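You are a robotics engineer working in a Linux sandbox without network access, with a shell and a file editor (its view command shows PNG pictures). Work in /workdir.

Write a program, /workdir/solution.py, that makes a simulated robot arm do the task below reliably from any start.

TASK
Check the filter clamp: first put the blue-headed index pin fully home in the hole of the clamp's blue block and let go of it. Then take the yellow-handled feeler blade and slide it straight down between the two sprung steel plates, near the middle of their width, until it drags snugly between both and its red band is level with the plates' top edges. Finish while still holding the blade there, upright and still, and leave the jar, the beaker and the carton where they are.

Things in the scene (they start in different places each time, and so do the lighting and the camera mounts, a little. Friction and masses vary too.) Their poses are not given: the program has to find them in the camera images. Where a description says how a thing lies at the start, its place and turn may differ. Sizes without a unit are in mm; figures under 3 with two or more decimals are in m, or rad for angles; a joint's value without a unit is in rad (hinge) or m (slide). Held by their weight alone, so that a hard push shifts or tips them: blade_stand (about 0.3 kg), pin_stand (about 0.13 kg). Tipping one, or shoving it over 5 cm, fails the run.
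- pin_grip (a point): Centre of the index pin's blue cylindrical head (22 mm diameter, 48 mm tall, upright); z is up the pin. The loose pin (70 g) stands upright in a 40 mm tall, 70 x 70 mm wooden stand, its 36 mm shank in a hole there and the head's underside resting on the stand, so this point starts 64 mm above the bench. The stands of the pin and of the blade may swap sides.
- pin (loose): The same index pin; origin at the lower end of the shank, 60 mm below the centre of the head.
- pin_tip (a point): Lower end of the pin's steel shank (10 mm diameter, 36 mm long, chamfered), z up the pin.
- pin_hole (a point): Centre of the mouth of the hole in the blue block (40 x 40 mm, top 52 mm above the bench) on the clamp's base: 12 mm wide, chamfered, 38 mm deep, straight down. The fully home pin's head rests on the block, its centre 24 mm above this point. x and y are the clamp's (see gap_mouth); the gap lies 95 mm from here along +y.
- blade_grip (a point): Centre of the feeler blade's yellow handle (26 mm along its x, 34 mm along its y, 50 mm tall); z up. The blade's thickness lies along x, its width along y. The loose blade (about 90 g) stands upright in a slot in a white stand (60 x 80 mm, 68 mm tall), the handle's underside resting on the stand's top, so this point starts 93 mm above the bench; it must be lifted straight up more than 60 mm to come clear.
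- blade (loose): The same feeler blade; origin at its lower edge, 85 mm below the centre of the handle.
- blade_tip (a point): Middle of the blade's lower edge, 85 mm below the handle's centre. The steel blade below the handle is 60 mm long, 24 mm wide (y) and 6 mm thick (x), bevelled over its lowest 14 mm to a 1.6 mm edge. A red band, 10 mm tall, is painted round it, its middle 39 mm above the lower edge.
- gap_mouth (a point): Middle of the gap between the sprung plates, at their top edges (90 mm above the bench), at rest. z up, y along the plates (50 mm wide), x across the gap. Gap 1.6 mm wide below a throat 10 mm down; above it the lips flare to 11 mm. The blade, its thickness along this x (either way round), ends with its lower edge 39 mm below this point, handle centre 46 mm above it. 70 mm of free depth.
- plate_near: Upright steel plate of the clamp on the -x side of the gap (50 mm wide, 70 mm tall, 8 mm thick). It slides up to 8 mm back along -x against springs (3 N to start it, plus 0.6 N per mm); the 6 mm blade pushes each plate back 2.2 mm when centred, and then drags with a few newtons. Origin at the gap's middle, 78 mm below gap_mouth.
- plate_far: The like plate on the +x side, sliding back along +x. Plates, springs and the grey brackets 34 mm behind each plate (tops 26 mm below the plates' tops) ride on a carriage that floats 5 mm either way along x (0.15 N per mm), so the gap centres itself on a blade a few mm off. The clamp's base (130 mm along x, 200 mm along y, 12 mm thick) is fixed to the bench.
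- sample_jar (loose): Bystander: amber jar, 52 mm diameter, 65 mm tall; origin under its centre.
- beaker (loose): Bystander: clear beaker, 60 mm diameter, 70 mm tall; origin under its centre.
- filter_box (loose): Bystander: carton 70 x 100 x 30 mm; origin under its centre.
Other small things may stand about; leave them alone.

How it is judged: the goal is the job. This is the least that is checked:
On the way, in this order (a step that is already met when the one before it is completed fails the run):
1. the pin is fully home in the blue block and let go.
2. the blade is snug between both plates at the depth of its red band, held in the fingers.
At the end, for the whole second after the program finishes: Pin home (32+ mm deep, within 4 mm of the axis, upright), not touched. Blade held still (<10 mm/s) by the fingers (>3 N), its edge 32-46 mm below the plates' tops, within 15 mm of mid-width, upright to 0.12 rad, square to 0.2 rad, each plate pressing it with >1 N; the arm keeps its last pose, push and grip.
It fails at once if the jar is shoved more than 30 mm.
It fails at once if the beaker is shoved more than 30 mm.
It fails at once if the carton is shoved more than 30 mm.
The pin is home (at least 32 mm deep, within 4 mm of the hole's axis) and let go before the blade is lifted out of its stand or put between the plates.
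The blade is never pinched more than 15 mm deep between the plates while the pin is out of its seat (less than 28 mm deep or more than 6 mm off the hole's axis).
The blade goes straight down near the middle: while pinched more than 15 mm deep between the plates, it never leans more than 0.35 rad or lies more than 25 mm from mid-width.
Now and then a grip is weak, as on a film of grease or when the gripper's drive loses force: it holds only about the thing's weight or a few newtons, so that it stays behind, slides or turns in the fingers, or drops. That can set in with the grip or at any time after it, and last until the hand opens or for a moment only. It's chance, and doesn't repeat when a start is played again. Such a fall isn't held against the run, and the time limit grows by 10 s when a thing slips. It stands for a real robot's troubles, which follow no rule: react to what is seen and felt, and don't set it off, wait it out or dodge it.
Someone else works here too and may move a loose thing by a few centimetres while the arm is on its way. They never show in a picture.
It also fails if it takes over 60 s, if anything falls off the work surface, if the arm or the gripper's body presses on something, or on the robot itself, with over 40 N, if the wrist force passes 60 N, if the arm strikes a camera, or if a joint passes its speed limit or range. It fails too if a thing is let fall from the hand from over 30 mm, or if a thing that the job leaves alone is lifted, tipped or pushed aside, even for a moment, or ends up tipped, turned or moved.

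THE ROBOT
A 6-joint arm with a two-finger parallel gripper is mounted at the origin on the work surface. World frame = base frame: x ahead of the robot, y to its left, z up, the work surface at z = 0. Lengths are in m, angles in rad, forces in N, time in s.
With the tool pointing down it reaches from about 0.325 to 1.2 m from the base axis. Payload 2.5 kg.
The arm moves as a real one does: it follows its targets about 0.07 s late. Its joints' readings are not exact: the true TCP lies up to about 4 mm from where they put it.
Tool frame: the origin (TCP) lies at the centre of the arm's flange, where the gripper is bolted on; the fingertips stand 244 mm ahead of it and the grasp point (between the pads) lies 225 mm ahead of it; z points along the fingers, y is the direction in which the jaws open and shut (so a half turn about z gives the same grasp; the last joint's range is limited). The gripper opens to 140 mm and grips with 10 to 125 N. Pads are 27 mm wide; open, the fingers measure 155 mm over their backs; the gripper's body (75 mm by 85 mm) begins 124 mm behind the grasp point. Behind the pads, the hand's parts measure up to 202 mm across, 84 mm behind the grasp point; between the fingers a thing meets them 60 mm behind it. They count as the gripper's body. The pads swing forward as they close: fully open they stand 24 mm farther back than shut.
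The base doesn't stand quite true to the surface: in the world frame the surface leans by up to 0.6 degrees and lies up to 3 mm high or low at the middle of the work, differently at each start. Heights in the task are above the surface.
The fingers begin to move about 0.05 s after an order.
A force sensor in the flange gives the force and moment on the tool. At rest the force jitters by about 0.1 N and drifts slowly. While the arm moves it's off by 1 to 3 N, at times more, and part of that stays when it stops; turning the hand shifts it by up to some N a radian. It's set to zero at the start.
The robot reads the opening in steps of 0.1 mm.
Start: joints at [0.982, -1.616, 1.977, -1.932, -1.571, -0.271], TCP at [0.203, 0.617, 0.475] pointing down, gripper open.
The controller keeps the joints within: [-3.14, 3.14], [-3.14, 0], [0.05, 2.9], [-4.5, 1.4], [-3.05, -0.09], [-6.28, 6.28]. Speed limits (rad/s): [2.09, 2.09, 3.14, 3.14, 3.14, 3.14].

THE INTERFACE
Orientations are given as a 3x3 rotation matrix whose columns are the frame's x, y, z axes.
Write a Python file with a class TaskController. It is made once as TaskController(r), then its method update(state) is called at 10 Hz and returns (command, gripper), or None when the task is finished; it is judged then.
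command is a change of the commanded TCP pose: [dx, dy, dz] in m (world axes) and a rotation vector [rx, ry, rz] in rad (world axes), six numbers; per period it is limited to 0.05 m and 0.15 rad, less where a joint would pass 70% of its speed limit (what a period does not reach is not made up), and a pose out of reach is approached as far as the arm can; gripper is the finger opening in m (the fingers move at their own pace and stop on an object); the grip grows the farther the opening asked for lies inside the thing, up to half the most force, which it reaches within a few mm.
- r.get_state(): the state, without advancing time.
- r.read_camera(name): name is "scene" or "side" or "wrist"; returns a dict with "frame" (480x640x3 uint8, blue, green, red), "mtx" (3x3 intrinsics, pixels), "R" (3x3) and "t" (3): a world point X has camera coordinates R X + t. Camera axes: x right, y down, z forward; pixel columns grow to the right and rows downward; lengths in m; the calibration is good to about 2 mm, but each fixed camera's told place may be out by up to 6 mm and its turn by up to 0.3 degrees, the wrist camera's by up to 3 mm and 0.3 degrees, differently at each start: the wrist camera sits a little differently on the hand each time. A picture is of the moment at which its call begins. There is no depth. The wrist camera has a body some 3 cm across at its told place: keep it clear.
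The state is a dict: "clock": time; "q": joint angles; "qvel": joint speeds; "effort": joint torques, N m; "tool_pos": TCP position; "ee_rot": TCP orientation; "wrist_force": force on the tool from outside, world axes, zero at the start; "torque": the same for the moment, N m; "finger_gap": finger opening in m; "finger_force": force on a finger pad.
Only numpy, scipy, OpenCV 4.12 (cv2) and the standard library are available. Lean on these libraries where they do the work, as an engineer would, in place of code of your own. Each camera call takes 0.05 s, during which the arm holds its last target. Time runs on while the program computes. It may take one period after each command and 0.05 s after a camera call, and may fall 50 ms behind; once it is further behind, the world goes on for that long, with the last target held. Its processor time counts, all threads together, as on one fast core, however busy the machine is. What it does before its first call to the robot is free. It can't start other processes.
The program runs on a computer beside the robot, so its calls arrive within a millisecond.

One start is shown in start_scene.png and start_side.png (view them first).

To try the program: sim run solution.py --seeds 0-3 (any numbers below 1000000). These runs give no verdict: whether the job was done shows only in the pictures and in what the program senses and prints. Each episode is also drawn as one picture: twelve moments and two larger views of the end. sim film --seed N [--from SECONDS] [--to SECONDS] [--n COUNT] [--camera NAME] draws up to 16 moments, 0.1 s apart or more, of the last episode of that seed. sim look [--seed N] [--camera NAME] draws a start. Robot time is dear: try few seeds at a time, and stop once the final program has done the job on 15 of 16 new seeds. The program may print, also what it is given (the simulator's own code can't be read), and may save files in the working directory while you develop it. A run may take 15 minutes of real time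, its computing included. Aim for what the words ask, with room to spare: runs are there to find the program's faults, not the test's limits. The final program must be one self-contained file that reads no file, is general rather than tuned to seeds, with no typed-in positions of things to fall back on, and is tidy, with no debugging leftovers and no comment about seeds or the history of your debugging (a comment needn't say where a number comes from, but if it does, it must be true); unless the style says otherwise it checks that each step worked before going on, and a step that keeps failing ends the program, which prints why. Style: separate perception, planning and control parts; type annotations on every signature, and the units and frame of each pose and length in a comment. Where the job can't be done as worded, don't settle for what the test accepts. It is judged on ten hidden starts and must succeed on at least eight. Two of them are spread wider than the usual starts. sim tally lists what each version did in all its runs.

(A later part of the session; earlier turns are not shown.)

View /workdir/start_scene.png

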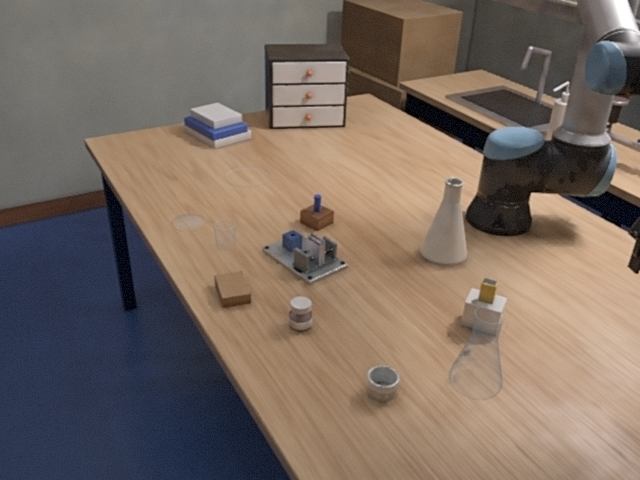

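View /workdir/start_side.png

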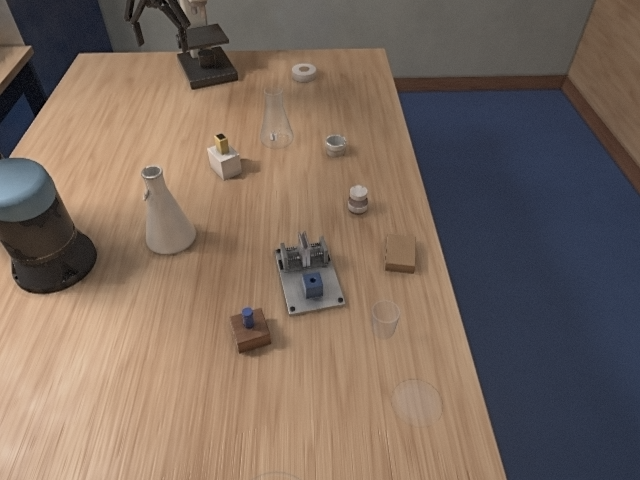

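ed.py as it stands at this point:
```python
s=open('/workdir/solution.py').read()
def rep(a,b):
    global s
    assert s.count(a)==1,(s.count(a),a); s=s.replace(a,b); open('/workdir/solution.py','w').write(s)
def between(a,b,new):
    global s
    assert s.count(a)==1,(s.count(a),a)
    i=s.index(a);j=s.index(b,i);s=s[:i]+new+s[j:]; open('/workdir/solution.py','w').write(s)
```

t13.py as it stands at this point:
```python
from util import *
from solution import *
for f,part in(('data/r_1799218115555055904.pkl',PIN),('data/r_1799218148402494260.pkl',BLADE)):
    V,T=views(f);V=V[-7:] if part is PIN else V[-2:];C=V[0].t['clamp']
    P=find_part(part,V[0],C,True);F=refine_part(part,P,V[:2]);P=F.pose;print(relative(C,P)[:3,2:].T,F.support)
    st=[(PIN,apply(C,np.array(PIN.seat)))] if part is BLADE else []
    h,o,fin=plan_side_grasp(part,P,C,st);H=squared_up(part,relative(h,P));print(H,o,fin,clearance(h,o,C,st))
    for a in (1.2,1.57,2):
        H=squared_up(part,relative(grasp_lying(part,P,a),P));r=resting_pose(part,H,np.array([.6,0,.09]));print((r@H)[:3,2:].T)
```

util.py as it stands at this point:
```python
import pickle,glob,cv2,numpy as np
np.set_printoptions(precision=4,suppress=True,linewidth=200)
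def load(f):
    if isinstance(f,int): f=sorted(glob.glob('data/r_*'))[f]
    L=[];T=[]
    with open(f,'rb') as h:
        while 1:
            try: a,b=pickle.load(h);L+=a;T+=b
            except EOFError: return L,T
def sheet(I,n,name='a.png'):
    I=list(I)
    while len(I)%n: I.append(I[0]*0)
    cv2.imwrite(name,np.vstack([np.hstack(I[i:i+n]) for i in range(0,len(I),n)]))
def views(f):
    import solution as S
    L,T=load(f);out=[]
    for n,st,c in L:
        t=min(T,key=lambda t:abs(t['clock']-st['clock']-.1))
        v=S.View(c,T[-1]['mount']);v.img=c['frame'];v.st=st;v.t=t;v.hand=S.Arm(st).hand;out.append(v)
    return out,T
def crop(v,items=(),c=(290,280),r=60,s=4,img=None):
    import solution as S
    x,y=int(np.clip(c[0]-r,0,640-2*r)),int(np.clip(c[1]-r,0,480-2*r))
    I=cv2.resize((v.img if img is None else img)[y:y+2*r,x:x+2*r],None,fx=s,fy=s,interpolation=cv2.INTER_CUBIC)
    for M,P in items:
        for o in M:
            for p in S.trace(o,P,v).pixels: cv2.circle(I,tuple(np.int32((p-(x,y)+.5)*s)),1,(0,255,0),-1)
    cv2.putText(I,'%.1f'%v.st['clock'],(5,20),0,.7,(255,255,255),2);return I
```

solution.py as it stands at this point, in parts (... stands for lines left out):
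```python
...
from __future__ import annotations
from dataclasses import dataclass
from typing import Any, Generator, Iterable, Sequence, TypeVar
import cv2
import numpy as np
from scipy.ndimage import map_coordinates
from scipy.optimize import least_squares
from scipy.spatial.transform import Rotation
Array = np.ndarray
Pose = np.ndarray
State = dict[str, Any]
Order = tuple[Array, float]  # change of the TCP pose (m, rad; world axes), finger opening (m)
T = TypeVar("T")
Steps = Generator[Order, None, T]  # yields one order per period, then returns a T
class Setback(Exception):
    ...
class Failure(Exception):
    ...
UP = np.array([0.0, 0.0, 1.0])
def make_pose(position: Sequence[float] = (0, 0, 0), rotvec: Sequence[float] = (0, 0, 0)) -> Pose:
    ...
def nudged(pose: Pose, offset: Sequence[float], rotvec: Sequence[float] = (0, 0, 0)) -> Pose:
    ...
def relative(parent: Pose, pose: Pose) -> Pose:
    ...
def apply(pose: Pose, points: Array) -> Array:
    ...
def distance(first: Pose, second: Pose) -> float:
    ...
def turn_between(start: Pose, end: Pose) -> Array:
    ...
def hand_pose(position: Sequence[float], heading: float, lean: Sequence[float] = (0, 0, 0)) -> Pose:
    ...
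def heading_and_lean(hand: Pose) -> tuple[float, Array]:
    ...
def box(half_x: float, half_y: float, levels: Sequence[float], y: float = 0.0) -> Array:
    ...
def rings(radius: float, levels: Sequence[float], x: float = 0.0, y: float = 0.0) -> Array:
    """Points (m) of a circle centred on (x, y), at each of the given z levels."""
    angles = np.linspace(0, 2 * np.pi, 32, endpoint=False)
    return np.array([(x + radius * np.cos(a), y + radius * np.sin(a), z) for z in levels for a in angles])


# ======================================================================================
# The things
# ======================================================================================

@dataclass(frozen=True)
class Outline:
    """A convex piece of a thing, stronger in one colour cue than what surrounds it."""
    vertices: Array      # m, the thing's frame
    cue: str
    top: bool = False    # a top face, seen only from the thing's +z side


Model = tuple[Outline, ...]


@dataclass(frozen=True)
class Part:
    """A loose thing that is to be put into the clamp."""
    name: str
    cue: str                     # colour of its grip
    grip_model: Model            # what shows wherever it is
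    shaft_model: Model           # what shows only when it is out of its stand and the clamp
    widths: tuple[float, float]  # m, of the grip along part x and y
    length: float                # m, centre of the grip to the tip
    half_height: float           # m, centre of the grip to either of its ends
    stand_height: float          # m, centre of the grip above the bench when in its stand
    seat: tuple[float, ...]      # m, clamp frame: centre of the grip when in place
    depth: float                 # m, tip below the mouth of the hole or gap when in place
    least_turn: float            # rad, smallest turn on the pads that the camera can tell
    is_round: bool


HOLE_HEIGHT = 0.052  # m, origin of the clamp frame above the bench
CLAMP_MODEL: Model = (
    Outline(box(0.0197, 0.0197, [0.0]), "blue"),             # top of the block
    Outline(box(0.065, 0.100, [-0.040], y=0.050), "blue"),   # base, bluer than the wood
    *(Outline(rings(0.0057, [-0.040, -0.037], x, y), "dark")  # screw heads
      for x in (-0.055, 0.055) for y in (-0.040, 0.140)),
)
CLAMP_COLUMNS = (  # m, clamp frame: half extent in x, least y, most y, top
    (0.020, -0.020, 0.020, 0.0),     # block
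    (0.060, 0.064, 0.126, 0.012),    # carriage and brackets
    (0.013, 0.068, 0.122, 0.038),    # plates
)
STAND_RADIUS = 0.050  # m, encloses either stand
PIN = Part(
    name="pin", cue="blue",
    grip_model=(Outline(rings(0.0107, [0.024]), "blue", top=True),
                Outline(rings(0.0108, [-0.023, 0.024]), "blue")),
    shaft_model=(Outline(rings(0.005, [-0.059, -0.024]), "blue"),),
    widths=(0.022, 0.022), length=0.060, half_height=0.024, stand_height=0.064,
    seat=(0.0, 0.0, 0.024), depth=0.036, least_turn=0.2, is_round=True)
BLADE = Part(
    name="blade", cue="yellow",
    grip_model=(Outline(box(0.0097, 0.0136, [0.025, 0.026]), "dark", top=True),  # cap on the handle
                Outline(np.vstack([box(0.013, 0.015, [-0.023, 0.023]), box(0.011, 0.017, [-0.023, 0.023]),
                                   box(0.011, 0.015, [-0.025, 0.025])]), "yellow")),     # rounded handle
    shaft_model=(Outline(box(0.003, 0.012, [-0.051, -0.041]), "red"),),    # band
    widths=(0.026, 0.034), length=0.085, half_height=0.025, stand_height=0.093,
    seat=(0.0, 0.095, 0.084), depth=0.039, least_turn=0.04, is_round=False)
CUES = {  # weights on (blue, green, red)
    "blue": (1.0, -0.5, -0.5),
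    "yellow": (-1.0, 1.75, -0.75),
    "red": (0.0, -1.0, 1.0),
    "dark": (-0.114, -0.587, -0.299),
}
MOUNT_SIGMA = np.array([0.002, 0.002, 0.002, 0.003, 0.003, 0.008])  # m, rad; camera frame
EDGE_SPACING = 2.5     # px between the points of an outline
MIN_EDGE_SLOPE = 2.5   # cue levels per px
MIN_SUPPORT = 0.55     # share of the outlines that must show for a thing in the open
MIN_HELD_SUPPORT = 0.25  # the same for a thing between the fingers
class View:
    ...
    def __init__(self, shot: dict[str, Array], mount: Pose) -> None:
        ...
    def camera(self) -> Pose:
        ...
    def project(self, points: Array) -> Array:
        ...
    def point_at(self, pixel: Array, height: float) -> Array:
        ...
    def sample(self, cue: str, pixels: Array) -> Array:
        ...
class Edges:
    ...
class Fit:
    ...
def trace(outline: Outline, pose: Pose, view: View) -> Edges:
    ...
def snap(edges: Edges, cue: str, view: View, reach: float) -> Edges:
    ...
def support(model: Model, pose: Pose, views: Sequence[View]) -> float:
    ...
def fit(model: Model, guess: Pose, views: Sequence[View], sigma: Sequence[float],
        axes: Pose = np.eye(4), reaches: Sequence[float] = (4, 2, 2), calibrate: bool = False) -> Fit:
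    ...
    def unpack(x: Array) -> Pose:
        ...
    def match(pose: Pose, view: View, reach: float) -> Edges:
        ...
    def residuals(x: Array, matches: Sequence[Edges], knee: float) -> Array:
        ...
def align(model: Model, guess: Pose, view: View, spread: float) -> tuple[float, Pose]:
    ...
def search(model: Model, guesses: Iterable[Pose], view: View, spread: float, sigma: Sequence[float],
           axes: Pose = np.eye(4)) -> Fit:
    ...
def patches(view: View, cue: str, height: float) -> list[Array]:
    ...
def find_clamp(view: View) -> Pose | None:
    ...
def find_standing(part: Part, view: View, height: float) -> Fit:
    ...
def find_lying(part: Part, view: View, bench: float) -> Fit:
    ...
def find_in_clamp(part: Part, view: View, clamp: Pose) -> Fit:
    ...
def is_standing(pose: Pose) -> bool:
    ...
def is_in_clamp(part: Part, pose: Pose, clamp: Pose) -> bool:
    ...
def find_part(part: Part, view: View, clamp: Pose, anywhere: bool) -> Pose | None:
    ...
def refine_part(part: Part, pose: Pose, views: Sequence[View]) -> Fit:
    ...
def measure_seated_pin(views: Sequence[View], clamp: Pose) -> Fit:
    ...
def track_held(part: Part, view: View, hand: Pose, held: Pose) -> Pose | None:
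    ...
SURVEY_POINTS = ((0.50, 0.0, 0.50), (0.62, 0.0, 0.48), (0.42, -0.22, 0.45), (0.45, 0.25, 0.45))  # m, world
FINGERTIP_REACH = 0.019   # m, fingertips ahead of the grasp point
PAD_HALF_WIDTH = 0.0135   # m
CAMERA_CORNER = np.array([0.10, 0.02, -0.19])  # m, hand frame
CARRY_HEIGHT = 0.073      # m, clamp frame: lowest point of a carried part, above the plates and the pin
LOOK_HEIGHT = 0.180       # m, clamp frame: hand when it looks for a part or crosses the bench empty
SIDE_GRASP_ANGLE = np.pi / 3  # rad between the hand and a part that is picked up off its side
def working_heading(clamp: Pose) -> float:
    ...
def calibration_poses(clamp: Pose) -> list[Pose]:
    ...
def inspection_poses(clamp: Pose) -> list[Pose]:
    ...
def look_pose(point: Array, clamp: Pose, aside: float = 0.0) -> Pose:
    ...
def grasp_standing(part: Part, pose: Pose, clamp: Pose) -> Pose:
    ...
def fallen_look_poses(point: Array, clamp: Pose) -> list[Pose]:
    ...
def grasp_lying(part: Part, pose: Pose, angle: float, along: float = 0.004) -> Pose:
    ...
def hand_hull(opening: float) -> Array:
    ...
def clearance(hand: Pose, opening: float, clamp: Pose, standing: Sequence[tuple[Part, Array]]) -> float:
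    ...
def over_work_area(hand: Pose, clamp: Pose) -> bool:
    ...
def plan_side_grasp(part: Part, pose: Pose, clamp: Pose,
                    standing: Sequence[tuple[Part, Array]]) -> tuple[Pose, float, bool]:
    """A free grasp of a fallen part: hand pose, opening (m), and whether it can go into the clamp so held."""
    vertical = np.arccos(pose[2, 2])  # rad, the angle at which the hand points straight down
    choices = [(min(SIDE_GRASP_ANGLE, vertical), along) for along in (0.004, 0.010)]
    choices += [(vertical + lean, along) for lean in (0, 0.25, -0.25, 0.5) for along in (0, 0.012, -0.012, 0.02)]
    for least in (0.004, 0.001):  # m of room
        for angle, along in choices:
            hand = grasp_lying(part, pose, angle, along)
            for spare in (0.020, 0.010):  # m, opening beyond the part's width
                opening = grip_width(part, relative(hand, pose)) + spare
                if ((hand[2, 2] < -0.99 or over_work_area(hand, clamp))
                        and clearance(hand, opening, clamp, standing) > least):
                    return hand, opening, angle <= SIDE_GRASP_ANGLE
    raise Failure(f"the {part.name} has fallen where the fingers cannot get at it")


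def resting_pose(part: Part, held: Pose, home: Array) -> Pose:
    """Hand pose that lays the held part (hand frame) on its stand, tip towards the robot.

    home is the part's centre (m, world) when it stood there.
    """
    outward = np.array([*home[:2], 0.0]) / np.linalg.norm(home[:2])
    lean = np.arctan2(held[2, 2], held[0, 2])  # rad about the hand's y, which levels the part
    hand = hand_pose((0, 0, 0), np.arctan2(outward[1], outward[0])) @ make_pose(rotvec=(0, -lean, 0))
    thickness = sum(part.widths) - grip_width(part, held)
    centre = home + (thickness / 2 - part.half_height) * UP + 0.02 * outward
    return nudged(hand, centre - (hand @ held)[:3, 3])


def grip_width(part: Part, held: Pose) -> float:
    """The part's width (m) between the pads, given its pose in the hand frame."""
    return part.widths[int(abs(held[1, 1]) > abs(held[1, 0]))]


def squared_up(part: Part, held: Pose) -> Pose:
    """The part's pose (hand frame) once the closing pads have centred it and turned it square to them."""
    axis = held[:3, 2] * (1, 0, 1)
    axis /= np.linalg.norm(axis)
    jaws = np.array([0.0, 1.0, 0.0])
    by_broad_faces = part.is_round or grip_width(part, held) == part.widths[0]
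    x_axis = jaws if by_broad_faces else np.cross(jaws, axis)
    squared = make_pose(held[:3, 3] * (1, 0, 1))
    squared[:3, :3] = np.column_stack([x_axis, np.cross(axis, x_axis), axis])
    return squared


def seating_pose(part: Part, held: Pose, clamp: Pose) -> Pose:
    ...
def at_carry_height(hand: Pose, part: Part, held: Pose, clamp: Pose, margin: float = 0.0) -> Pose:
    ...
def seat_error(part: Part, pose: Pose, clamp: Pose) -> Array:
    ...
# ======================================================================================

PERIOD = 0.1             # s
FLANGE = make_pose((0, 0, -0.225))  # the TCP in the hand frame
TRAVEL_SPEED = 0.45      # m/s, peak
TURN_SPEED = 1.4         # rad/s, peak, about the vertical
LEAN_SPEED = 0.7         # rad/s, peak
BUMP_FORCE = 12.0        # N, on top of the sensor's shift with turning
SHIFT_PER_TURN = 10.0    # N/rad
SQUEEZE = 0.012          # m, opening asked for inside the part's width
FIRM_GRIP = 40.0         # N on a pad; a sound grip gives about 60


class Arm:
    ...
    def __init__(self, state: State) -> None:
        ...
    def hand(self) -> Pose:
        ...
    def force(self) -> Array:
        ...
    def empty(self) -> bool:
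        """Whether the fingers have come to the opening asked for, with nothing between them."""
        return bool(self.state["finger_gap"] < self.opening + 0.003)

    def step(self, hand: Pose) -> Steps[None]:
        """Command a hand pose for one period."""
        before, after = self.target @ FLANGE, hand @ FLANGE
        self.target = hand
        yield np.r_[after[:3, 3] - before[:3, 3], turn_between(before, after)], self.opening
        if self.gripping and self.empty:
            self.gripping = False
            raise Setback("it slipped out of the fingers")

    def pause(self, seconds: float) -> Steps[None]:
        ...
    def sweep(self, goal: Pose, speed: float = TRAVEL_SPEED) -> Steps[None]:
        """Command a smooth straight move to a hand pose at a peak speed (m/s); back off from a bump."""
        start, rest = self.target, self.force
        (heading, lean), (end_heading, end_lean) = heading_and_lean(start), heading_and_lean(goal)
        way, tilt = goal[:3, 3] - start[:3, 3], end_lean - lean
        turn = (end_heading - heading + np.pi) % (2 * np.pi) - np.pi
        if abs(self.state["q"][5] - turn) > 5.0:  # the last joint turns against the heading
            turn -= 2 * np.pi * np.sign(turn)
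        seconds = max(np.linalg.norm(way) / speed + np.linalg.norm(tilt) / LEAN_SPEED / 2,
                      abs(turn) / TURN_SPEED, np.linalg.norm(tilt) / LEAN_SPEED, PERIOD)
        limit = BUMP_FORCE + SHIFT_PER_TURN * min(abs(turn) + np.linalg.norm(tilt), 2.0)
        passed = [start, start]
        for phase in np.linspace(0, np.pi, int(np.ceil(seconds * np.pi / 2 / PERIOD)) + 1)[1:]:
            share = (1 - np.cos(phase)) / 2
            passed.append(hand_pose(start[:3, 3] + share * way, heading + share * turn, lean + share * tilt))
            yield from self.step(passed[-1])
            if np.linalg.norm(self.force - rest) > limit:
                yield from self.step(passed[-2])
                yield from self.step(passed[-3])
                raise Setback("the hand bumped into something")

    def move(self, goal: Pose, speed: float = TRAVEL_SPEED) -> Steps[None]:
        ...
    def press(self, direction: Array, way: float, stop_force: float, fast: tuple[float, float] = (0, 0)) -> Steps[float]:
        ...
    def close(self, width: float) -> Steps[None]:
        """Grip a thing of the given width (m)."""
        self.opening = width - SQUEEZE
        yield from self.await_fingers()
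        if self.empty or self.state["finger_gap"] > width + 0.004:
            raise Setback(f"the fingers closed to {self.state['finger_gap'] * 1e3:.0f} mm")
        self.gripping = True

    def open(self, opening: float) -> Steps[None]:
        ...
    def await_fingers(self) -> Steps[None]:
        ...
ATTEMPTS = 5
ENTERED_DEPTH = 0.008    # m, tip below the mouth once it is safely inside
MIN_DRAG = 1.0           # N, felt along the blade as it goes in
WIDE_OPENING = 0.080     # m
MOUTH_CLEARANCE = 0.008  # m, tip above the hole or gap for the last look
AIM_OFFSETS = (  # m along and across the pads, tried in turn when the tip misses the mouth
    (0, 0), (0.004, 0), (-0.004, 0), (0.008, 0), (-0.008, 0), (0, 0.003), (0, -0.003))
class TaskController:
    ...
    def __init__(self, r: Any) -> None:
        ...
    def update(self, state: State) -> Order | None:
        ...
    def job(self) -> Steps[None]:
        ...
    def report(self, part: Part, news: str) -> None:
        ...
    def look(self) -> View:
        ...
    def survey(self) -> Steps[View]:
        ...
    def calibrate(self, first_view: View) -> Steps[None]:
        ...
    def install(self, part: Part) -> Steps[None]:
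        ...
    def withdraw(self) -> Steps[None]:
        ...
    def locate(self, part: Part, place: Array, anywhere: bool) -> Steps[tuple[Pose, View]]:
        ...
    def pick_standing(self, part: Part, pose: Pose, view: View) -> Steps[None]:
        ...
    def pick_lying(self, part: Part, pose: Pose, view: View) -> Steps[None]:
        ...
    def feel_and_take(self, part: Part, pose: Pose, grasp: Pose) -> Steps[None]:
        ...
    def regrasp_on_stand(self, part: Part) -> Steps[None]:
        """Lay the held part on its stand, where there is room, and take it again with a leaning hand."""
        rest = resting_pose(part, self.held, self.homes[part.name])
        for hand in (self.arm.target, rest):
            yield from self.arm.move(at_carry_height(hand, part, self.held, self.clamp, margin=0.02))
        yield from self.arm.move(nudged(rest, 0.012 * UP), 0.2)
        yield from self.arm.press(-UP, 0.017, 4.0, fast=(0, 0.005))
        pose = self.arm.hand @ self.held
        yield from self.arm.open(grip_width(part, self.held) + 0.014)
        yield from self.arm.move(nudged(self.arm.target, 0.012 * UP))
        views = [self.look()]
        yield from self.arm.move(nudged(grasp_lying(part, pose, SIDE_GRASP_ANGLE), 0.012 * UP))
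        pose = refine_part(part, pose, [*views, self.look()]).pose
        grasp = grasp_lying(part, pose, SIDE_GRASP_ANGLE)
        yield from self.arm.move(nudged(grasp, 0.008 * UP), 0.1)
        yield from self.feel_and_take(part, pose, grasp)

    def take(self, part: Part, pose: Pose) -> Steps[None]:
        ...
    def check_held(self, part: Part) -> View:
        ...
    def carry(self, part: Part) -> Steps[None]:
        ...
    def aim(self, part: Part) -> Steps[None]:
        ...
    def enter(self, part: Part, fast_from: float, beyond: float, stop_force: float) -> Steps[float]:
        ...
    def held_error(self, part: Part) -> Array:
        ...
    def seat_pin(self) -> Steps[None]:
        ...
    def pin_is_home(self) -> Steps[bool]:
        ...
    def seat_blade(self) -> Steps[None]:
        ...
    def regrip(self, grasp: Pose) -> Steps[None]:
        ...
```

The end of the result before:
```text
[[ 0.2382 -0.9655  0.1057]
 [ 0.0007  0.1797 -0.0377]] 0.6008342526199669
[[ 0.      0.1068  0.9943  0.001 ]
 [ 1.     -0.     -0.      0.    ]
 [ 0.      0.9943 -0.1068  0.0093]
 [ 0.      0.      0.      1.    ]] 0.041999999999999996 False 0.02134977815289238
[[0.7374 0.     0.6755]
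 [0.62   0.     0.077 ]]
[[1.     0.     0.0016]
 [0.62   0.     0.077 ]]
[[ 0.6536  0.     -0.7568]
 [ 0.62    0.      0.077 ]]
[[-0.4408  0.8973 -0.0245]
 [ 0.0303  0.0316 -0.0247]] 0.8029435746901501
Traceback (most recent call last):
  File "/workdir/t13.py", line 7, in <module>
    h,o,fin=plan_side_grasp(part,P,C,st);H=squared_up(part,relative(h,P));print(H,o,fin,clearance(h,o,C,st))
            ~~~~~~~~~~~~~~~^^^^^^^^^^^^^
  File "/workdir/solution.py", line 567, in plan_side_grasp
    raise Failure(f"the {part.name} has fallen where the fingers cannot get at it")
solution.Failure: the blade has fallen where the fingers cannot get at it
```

```bash
cd /workdir; python3 - <<'E'
from ed import *
rep("rotvec=(0, -lean, 0)","rotvec=(0, lean, 0)")
rep("    length: float                # m, centre","    shaft_widths: tuple[float, float]  # m, of the steel below the grip\n    length: float                # m, centre")
rep("widths=(0.022, 0.022), length","widths=(0.022, 0.022), shaft_widths=(0.010, 0.010),\n    length")
rep("widths=(0.026, 0.034), length","widths=(0.026, 0.034), shaft_widths=(0.006, 0.024),\n    length")
between('def grip_width','def squared_up','''def jaw_axis(held: Pose) -> int:
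    """Which of a held part's (hand frame) axes lies across the jaws: 0 for x, 1 for y."""
    return int(abs(held[1, 1]) > abs(held[1, 0]))


def grip_width(part: Part, held: Pose) -> float:
    """The part's width (m) between the pads, given its pose in the hand frame."""
    by_shaft = np.linalg.inv(held)[2, 3] < -part.half_height - PAD_HALF_WIDTH
    return (part.shaft_widths if by_shaft else part.widths)[jaw_axis(held)]


''')
rep('''    by_broad_faces = part.is_round or grip_width(part, held) == part.widths[0]
    x_axis = jaws if by_broad_faces else np.cross(jaws, axis)''','''    x_axis = jaws if part.is_round or jaw_axis(held) == 0 else np.cross(jaws, axis)''')
rep("thickness = sum(part.widths) - grip_width(part, held)","thickness = part.widths[1 - jaw_axis(held)]")
rep('''    for least in (0.004''','''    choices += [(np.pi / 2, -part.half_height - beyond) for beyond in (0.020, 0.028)]  # by the shaft
    for least in (0.004''')
rep("self.opening = width - SQUEEZE","self.opening = max(width - SQUEEZE, 0.0)")
rep('''< self.opening + 0.003)''','''< self.opening + 0.002)''')
rep('''        yield from self.arm.open(grip_width(part, self.held) + 0.014)
        yield from self.arm.move(nudged(self.arm.target, 0.012 * UP))
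''','''        yield from self.arm.open(part.widths[jaw_axis(self.held)] + 0.016)
        yield from self.arm.move(nudged(self.arm.target, 0.012 * UP))
''')
E
python3 t13.py; mk(){ (cat solution.py rec.py; echo "DROP=$2"; cat drop.py) > $1; }; mk dp.py "{'pin':.15}"; mk db.py "{'blade':.15}"; sim run dp.py --seeds 3; sim run db.py --seeds 4
```

```text
[[ 0.2382 -0.9655  0.1057]
 [ 0.0007  0.1797 -0.0377]] 0.6008342526199669
[[ 0.      0.1068  0.9943  0.001 ]
 [ 1.     -0.     -0.      0.    ]
 [ 0.      0.9943 -0.1068  0.0093]
 [ 0.      0.      0.      1.    ]] 0.041999999999999996 False 0.02134977815289238
[[ 1.     0.    -0.   ]
 [ 0.62   0.     0.077]]
[[1.    0.    0.   ]
 [0.62  0.    0.077]]
[[ 1.     0.    -0.   ]
 [ 0.62   0.     0.077]]
[[-0.4408  0.8973 -0.0245]
 [ 0.0303  0.0316 -0.0247]] 0.8029435746901501
[[ 0.     0.     1.     0.053]
 [ 1.    -0.     0.     0.   ]
 [ 0.     1.    -0.     0.002]
 [ 0.     0.     0.     1.   ]] 0.026000000000000002 False 0.0029948717917396995
[[ 1.     0.    -0.   ]
 [ 0.62   0.     0.082]]
[[1.    0.    0.   ]
 [0.62  0.    0.082]]
[[1.    0.    0.   ]
 [0.62  0.    0.082]]
seed 3: stopped at 60.00 s: out of time (60.0 s, 0.75 s of it while the program computed)
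  peaks (forces smoothed over 0.04 s; joint_speed as a share of its limit): {'wrist_N': 20.21, 'joint_speed': 0.54}
  printed:
    data/r_1799218471846076208.pkl
      [held 10.9] [0.2 0.4 3. ] -> [0.2 0.4 3. ] pitch 0.0 sup 0.38 F 61
      [held 11.9] [0.2 0.4 3. ] -> [0.2 0.4 3. ] pitch 0.0 sup 0.42 F 61
      [test drop] pin 12.5
    12.9 s, pin: it slipped out of the fingers.
    43.3 s, pin: let go, and seen [ 0.9  0.5 -2.3] mm from home.
seed 3 drawn, picture: /workdir/pics/film_21_3.png
1 run
seed 4: ran (56.85 s, 1.25 s of it while the program computed)
  peaks (forces smoothed over 0.04 s; joint_speed as a share of its limit): {'wrist_N': 19.76, 'joint_speed': 0.47}
  printed:
    data/r_1799218540192589532.pkl
      [held 13.0] [0.4 0.3 2.4] -> [0.4 0.3 2.4] pitch 0.0 sup 0.31 F 61
      [held 14.0] [0.4 0.3 2.4] -> [0.4 0.3 2.4] pitch 0.0 sup 0.29 F 61
      [held 17.7] [0.4 0.3 2.4] -> [0.4 0.3 3.6] pitch 0.0 sup 0.38 F 61
    19.6 s, pin: let go, and seen [ 1.1  0.2 -1.1] mm from home.
      [test drop] blade 24.9
    25.3 s, blade: it slipped out of the fingers.
    55.3 s, blade: seen [ 0. -0.  0.] mm from its place, leaning 0.00 rad, after dragging with 4.1 N.
    Done: the pin is home and the blade is held between the plates.
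      [weak] 25.0 25.3 4 0.0
seed 4 drawn, picture: /workdir/pics/film_22_4.png
1 run
```

```bash
cd /workdir; cat > t14.py <<'E'
from util import *
from solution import *
import sys
V,T=views(sys.argv[1])
last=None
for a,t in zip(T,T[1:]):
    still=np.abs(t['qvel']).max()<.015
    if still and not last or abs(t['clock']-round(t['clock']))<0 :
        h=Arm(t).hand;hd,ln=heading_and_lean(h);print('%.1f'%t['clock'],h[:3,3].round(3),round(hd,2),ln[:2].round(2),round(t['finger_gap'],3))
    last=still
print([round(v.st['clock'],1) for v in V])
E
python3 t14.py data/r_1799218471846076208.pkl
```

View /workdir/pics/film_21_3.png

View /workdir/pics/film_22_4.png

```text
2.7 [ 0.5 -0.   0.5] 0.0 [-0.  0.] 0.14
4.5 [ 0.59  -0.039  0.181] 0.06 [0. 0.] 0.08
6.6 [0.596 0.032 0.171] -1.51 [0. 0.] 0.08
8.0 [0.517 0.366 0.228] -1.52 [ 0. -0.] 0.08
8.9 [0.525 0.304 0.124] -1.52 [-0.  0.] 0.08
9.7 [0.525 0.304 0.063] -1.52 [-0.  0.] 0.08
10.8 [0.525 0.304 0.078] -1.52 [ 0. -0.] 0.018
11.9 [0.525 0.304 0.184] -1.52 [ 0. -0.] 0.018
13.1 [0.582 0.028 0.183] -1.52 [-0.  0.] 0.045
13.9 [0.574 0.114 0.228] -1.52 [-0. -0.] 0.08
14.8 [0.706 0.185 0.167] -1.52 [-0.  0.] 0.08
15.6 [0.591 0.099 0.158] -1.52 [-0. -0.] 0.08
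16.1 [0.59  0.097 0.158] -1.27 [0. 0.] 0.042
17.4 [0.59  0.097 0.046] -1.27 [0. 0.] 0.042
19.6 [0.59  0.097 0.013] -1.27 [-0.  0.] 0.042
19.9 [0.59  0.097 0.016] -1.27 [-0. -0.] 0.042
21.1 [0.591 0.097 0.149] -1.27 [-0. -0.] 0.017
23.3 [0.541 0.314 0.149] 0.52 [ 0.01 -0.01] 0.017
24.2 [0.541 0.314 0.067] 0.53 [ 0.01 -0.01] 0.017
25.2 [0.542 0.314 0.056] 0.53 [ 0.01 -0.01] 0.017
26.1 [0.541 0.314 0.068] 0.53 [ 0.01 -0.01] 0.038
27.6 [0.546 0.316 0.072] 0.53 [-0.26  0.45] 0.038
28.1 [0.544 0.316 0.066] 0.52 [-0.24  0.42] 0.038
29.1 [0.544 0.316 0.057] 0.52 [-0.24  0.42] 0.038
29.7 [0.544 0.316 0.06 ] 0.52 [-0.24  0.42] 0.038
30.9 [0.544 0.316 0.137] 0.52 [-0.24  0.42] 0.016
33.9 [ 0.619 -0.083  0.185] 2.99 [0.15 1.04] 0.016
34.8 [ 0.618 -0.083  0.12 ] 2.99 [0.15 1.04] 0.016
35.3 [ 0.62  -0.083  0.121] 2.99 [0.15 1.04] 0.016
35.8 [ 0.62  -0.083  0.117] 2.99 [0.15 1.04] 0.016
36.1 [ 0.62  -0.083  0.114] 2.99 [0.15 1.04] 0.016
37.9 [ 0.619 -0.083  0.08 ] 2.99 [0.15 1.04] 0.016
39.1 [ 0.619 -0.083  0.075] 2.99 [0.15 1.04] 0.049
42.5 [ 0.607 -0.111  0.159] -1.52 [0. 0.] 0.08
43.3 [ 0.601 -0.001  0.158] -1.52 [0. 0.] 0.08
44.5 [ 0.608 -0.179  0.229] -1.52 [0. 0.] 0.08
51.6 [0.366 1.165 0.15 ] 1.39 [-0.24 -1.06] 0.08
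58.3 [ 0.612 -0.242  0.15 ] -1.58 [-0. -0.] 0.08
[2.8, 4.5, 6.6, 8.1, 8.9, 9.8, 10.4, 10.9, 11.9, 13.9, 14.8, 15.6, 20.4, 26.1, 27.6, 30.1, 30.9, 34.0, 34.9, 38.8, 42.6, 43.3, 44.5, 58.4]
```

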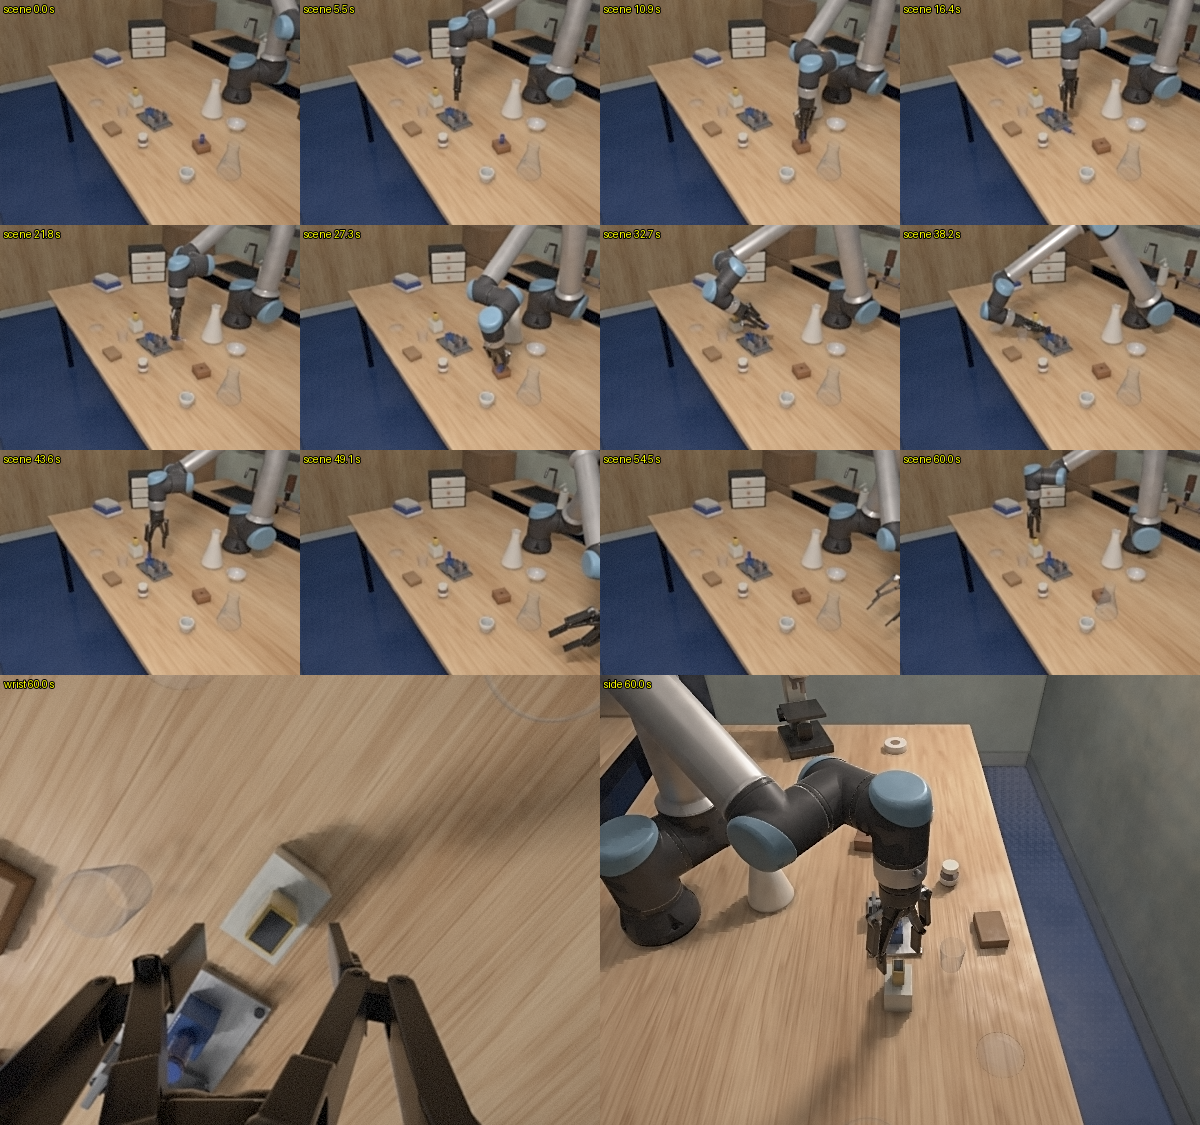

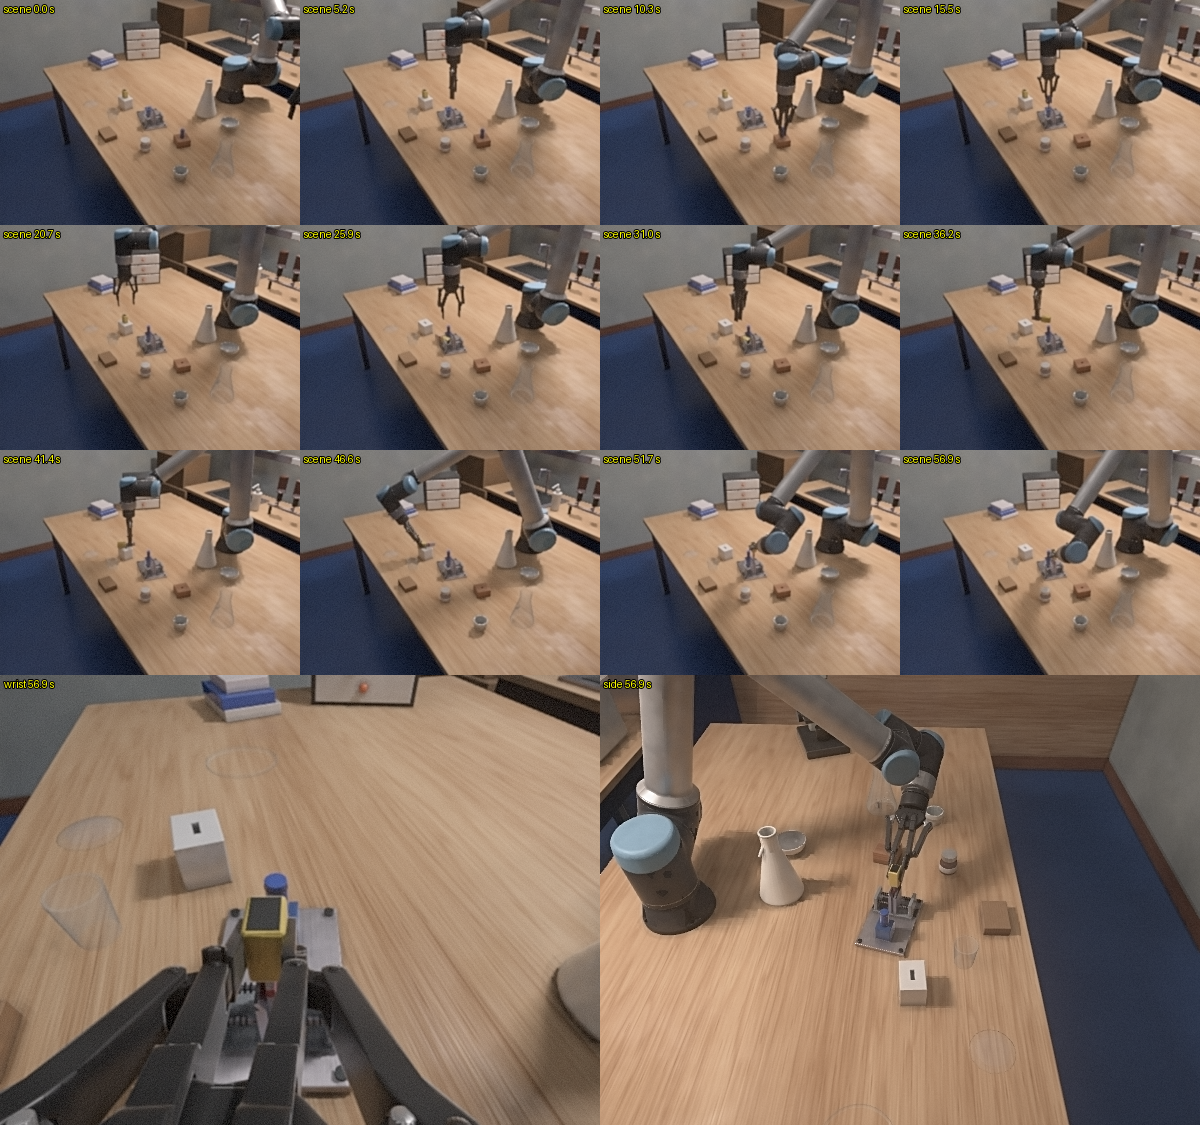

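```bash
cd /workdir; python3 - <<'E'
from ed import *
rep('''        if abs(self.state["q"][5] - turn) > 5.0:  # the last joint turns against the heading
            turn -= 2 * np.pi * np.sign(turn)
''','''        last_joint = self.state["q"][5] - turn  # rad at the goal; it turns against the heading
        if abs(turn) > 1.0 and abs(last_joint) > MOST_WIND_UP:
            turn += 2 * np.pi * np.sign(last_joint)
''')
rep("BUMP_FORCE =","MOST_WIND_UP = 4.4       # rad; a large turn goes the other way round rather than take the last joint past this\nMOST_LAG = (0.08, 0.35)  # m, rad that the hand may be behind its commanded pose\nBUMP_FORCE =")
rep('''        if self.gripping and self.empty:''','''        if distance(self.hand, hand) > MOST_LAG[0] or np.linalg.norm(turn_between(self.hand, hand)) > MOST_LAG[1]:
            raise Failure("the arm does not follow its commands")
        if self.gripping and self.empty:''')
E
cat > slide.py <<'E'

_R=TaskController
class TaskController(_R):
    """test only: loosens the fingers once the blade is 15 mm in, until the program opens them"""
    def __init__(s,r): _R.__init__(s,r); s.on=0
    def update(s,st):
        c=_R.update(s,st); a=s.c.arm
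        if c is None: return c
        if s.on==0 and a.gripping and a.opening>.011:
            e=seat_error(BLADE,a.hand@s.c.held,s.c.clamp)
            if np.linalg.norm(e[:2])<.005 and e[2]<.026: s.on=1; print('  [test loosen]',round(st['clock'],1))
        if s.on==1 and not a.gripping: s.on=2
        return (c[0],.0268) if s.on==1 else c
E
cat solution.py rec.py slide.py > ds.py; sim run ds.py --seeds 7
mk(){ (cat solution.py rec.py; echo "DROP=$2"; cat drop.py) > $1; }; mk dp.py "{'pin':.03}"; mk db.py "{'blade':.03}"; sim run dp.py --seeds 13; sim run db.py --seeds 6
python3 t14.py data/r_1799218215919534589.pkl | head -12
```

```text
seed 7: ran (36.8 s, 1.35 s of it while the program computed)
  peaks (forces smoothed over 0.04 s; joint_speed as a share of its limit): {'wrist_N': 8.31, 'joint_speed': 0.52}
  printed:
    data/r_1799218652915123652.pkl
      [held 10.4] [ 0.3 -0.3  3.2] -> [ 0.3 -0.3  3.2] pitch 0.0 sup 0.39 F 61
      [held 11.4] [ 0.3 -0.3  3.2] -> [ 0.3 -0.3  3.2] pitch 0.0 sup 0.33 F 61
      [held 12.5] [ 0.3 -0.3  3.2] -> [ 0.3 -0.3  3.2] pitch 0.0 sup 0.31 F 61
      [held 13.4] [ 0.3 -0.3  3.2] -> [ 0.3 -0.3  3.2] pitch 0.0 sup 0.31 F 61
      [held 17.1] [ 0.3 -0.3  3.2] -> [ 0.3 -0.3  3.2] pitch 0.0 sup 0.36 F 61
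    18.9 s, pin: let go, and seen [ 0.1  1.  -1.2] mm from home.
      [test loosen] 29.0
      [held 30.7] [-0.   0.1  2.7] -> [ -0.    0.1 -21.8] pitch -0.0 sup 0.68 F 0
    30.7 s, blade: seen [-0.  -0.  24.5] mm from its place, leaning 0.00 rad, after dragging with 2.4 N.
    35.4 s, blade: seen [0. 0. 0.] mm from its place, leaning 0.00 rad, after dragging with 2.6 N.
    Done: the pin is home and the blade is held between the plates.
      [weak] 29.1 30.7 17 0.0
seed 7 drawn, picture: /workdir/pics/film_23_7.png
1 run
seed 13: ran (47.15 s, 1.3 s of it while the program computed)
  peaks (forces smoothed over 0.04 s; joint_speed as a share of its limit): {'wrist_N': 13.92, 'joint_speed': 0.46}
  printed:
    data/r_1799218698987708065.pkl
      [test drop] pin 11.9
    12.3 s, pin: it slipped out of the fingers.
      [held 21.8] [ 3.9  0.3 12.6] -> [ 5.2  0.3 11.9] pitch 0.866 sup 0.56 F 62
    34.0 s, pin: let go, and seen [ 1.3  0.  -0.9] mm from home.
    45.6 s, blade: seen [ 0.1 -0.   0.1] mm from its place, leaning 0.00 rad, after dragging with 2.8 N.
    Done: the pin is home and the blade is held between the plates.
      [weak] 12.0 12.3 4 0.0
seed 13 drawn, picture: /workdir/pics/film_24_13.png
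1 run
seed 6: ran (44.88 s, 1.38 s of it while the program computed)
  peaks (forces smoothed over 0.04 s; joint_speed as a share of its limit): {'wrist_N': 22.64, 'joint_speed': 0.52}
  printed:
    data/r_1799218762467548767.pkl
      [held 12.7] [0.3 0.  2.8] -> [0.3 0.  2.8] pitch -0.0 sup 0.42 F 61
      [held 13.6] [0.3 0.  2.8] -> [0.3 0.  2.8] pitch -0.0 sup 0.38 F 61
      [held 17.3] [0.3 0.  2.8] -> [0.3 0.  2.8] pitch -0.0 sup 0.4 F 61
    19.2 s, pin: let go, and seen [ 0.4  1.  -1.4] mm from home.
      [test drop] blade 24.4
    24.8 s, blade: it slipped out of the fingers.
    43.3 s, blade: seen [ 0. -0.  0.] mm from its place, leaning 0.00 rad, after dragging with 3.3 N.
    Done: the pin is home and the blade is held between the plates.
      [weak] 24.5 24.8 4 0.0
seed 6 drawn, picture: /workdir/pics/film_25_6.png
1 run
2.7 [ 0.5 -0.   0.5] 0.0 [-0. -0.] 0.14
3.9 [ 0.62 -0.    0.48] 0.0 [0. 0.] 0.14
5.2 [ 0.42 -0.22  0.45] -0.0 [ 0. -0.] 0.14
7.1 [0.45 0.25 0.45] 0.0 [0. 0.] 0.14
8.7 [0.609 0.045 0.182] 0.18 [0. 0.] 0.08
10.9 [0.606 0.116 0.172] -1.39 [-0. -0.] 0.08
12.6 [ 0.368 -0.266  0.229] -1.4 [-0. -0.] 0.08
13.5 [ 0.375 -0.323  0.126] -1.4 [0. 0.] 0.08
14.3 [ 0.375 -0.323  0.068] -1.4 [0. 0.] 0.08
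14.9 [ 0.375 -0.323  0.068] -1.4 [-0. -0.] 0.018
15.5 [ 0.375 -0.323  0.083] -1.4 [-0. -0.] 0.018
16.4 [ 0.375 -0.323  0.185] -1.4 [-0. -0.] 0.018
```

```bash
cd /workdir; cat > t15.py <<'E'
from util import *
from solution import *
V,T=views('data/r_1799218215919534589.pkl');sheet([v.img for v in V[:4]],2)
for f in sorted(glob.glob('data/r_*')):
    L,T=load(f);o=[]
    for n,st,c in L[:4]:
        if st['tool_pos'][2]<.6: break
        v=View(c,np.eye(4));C=find_clamp(v)
        o.append((None if C is None else (C[:2,3].round(2),round(np.arctan2(C[1,0],C[0,0]),2),round(support(CLAMP_MODEL,C,[v]),2)),[(F.pose[:2,3].round(2),round(F.support,2)) for p in(PIN,BLADE) for F in[find_standing(p,v,p.stand_height)]]))
    for x in o: print(f[-10:],str(x).replace('array','').replace('np.float64',''))
E
python3 t15.py
```

View /workdir/a.png

```text
593285.pkl ((([ 0.62, -0.03]), (-0.24), 1.0), [(([0.53, 0.36]), 0.95), (([ 0.48, -0.2 ]), 0.91)])
730485.pkl ((([0.65, 0.03]), (0.28), 0.96), [(([0.49, 0.24]), 0.96), (([ 0.44, -0.21]), 0.84)])
630796.pkl ((([ 0.62, -0.03]), (-0.24), 1.0), [(([0.53, 0.36]), 0.97), (([ 0.48, -0.2 ]), 0.91)])
048351.pkl ((([ 0.6 , -0.08]), (0.06), 1.0), [(([0.52, 0.31]), 0.98), (([ 0.61, -0.24]), 0.85)])
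573161.pkl ((([ 0.57, -0.08]), (-0.24), 1.0), [(([0.56, 0.24]), 0.9), (([ 0.65, -0.24]), 0.82)])
159383.pkl ((([ 0.52, -0.07]), (-0.12), 0.96), [(([ 0.54, -0.26]), 0.98), (([0.52, 0.21]), 0.39)])
159383.pkl ((([ 0.52, -0.07]), (-0.12), 0.9), [(([ 0.54, -0.26]), 0.86), (([0.53, 0.21]), 0.3)])
159383.pkl ((([ 0.51, -0.07]), (-0.12), 0.91), [(([ 0.54, -0.26]), 0.93), (([0.51, 0.19]), 0.37)])
159383.pkl ((([ 0.52, -0.07]), (-0.12), 0.93), [(([ 0.54, -0.22]), 0.44), (([0.51, 0.23]), 1.0)])
055904.pkl ((([ 0.6 , -0.08]), (0.06), 1.0), [(([0.52, 0.31]), 0.98), (([ 0.61, -0.24]), 0.85)])
494260.pkl ((([ 0.57, -0.08]), (-0.24), 1.0), [(([0.56, 0.24]), 0.9), (([ 0.65, -0.24]), 0.82)])
715564.pkl ((([0.56, 0.07]), (-0.15), 0.9), [(([0.4 , 0.23]), 0.91), (([ 0.54, -0.17]), 0.9)])
618605.pkl ((([ 0.67, -0.11]), (0.18), 0.92), [(([ 0.46, -0.2 ]), 0.96), (([0.43, 0.36]), 0.9)])
778655.pkl ((([0.51, 0.03]), (-0.06), 1.0), [(([ 0.47, -0.19]), 1.0), (([0.49, 0.35]), 0.8)])
534589.pkl ((([0.63, 0.01]), (0.18), 1.0), [(([ 0.38, -0.32]), 0.81), (([0.47, 0.28]), 0.4)])
534589.pkl ((([0.63, 0.01]), (0.18), 0.92), [(([ 0.38, -0.33]), 0.82), (([0., 0.]), 0.0)])
534589.pkl ((([0.62, 0.01]), (0.18), 0.95), [(([ 0.38, -0.32]), 0.91), (([0., 0.]), 0.0)])
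534589.pkl ((([0.63, 0.01]), (0.18), 0.95), [(([0.62, 0.01]), 0.47), (([0.46, 0.31]), 0.72)])
846311.pkl ((([0.62, 0.02]), (-0.2), 0.98), [(([0.42, 0.17]), 0.93), (([ 0.46, -0.3 ]), 0.82)])
932728.pkl ((([0.5 , 0.05]), (-0.27), 1.0), [(([ 0.48, -0.15]), 0.86), (([0.58, 0.27]), 0.87)])
027621.pkl ((([0.63, 0.04]), (-0.18), 0.94), [(([0.4 , 0.26]), 0.98), (([ 0.51, -0.31]), 0.83)])
934142.pkl ((([0.64, 0.03]), (-0.13), 1.0), [(([0.42, 0.18]), 1.0), (([ 0.59, -0.23]), 0.95)])
076208.pkl ((([ 0.6 , -0.08]), (0.06), 1.0), [(([0.52, 0.31]), 0.98), (([ 0.61, -0.24]), 0.85)])
589532.pkl ((([ 0.57, -0.08]), (-0.24), 1.0), [(([0.56, 0.24]), 0.9), (([ 0.65, -0.24]), 0.82)])
123652.pkl ((([0.56, 0.07]), (-0.15), 0.9), [(([0.4 , 0.23]), 0.91), (([ 0.54, -0.17]), 0.9)])
708065.pkl ((([0.64, 0.03]), (-0.13), 1.0), [(([0.42, 0.18]), 1.0), (([ 0.59, -0.23]), 0.95)])
548767.pkl ((([0.51, 0.03]), (-0.06), 1.0), [(([ 0.47, -0.19]), 1.0), (([0.49, 0.35]), 0.8)])
```

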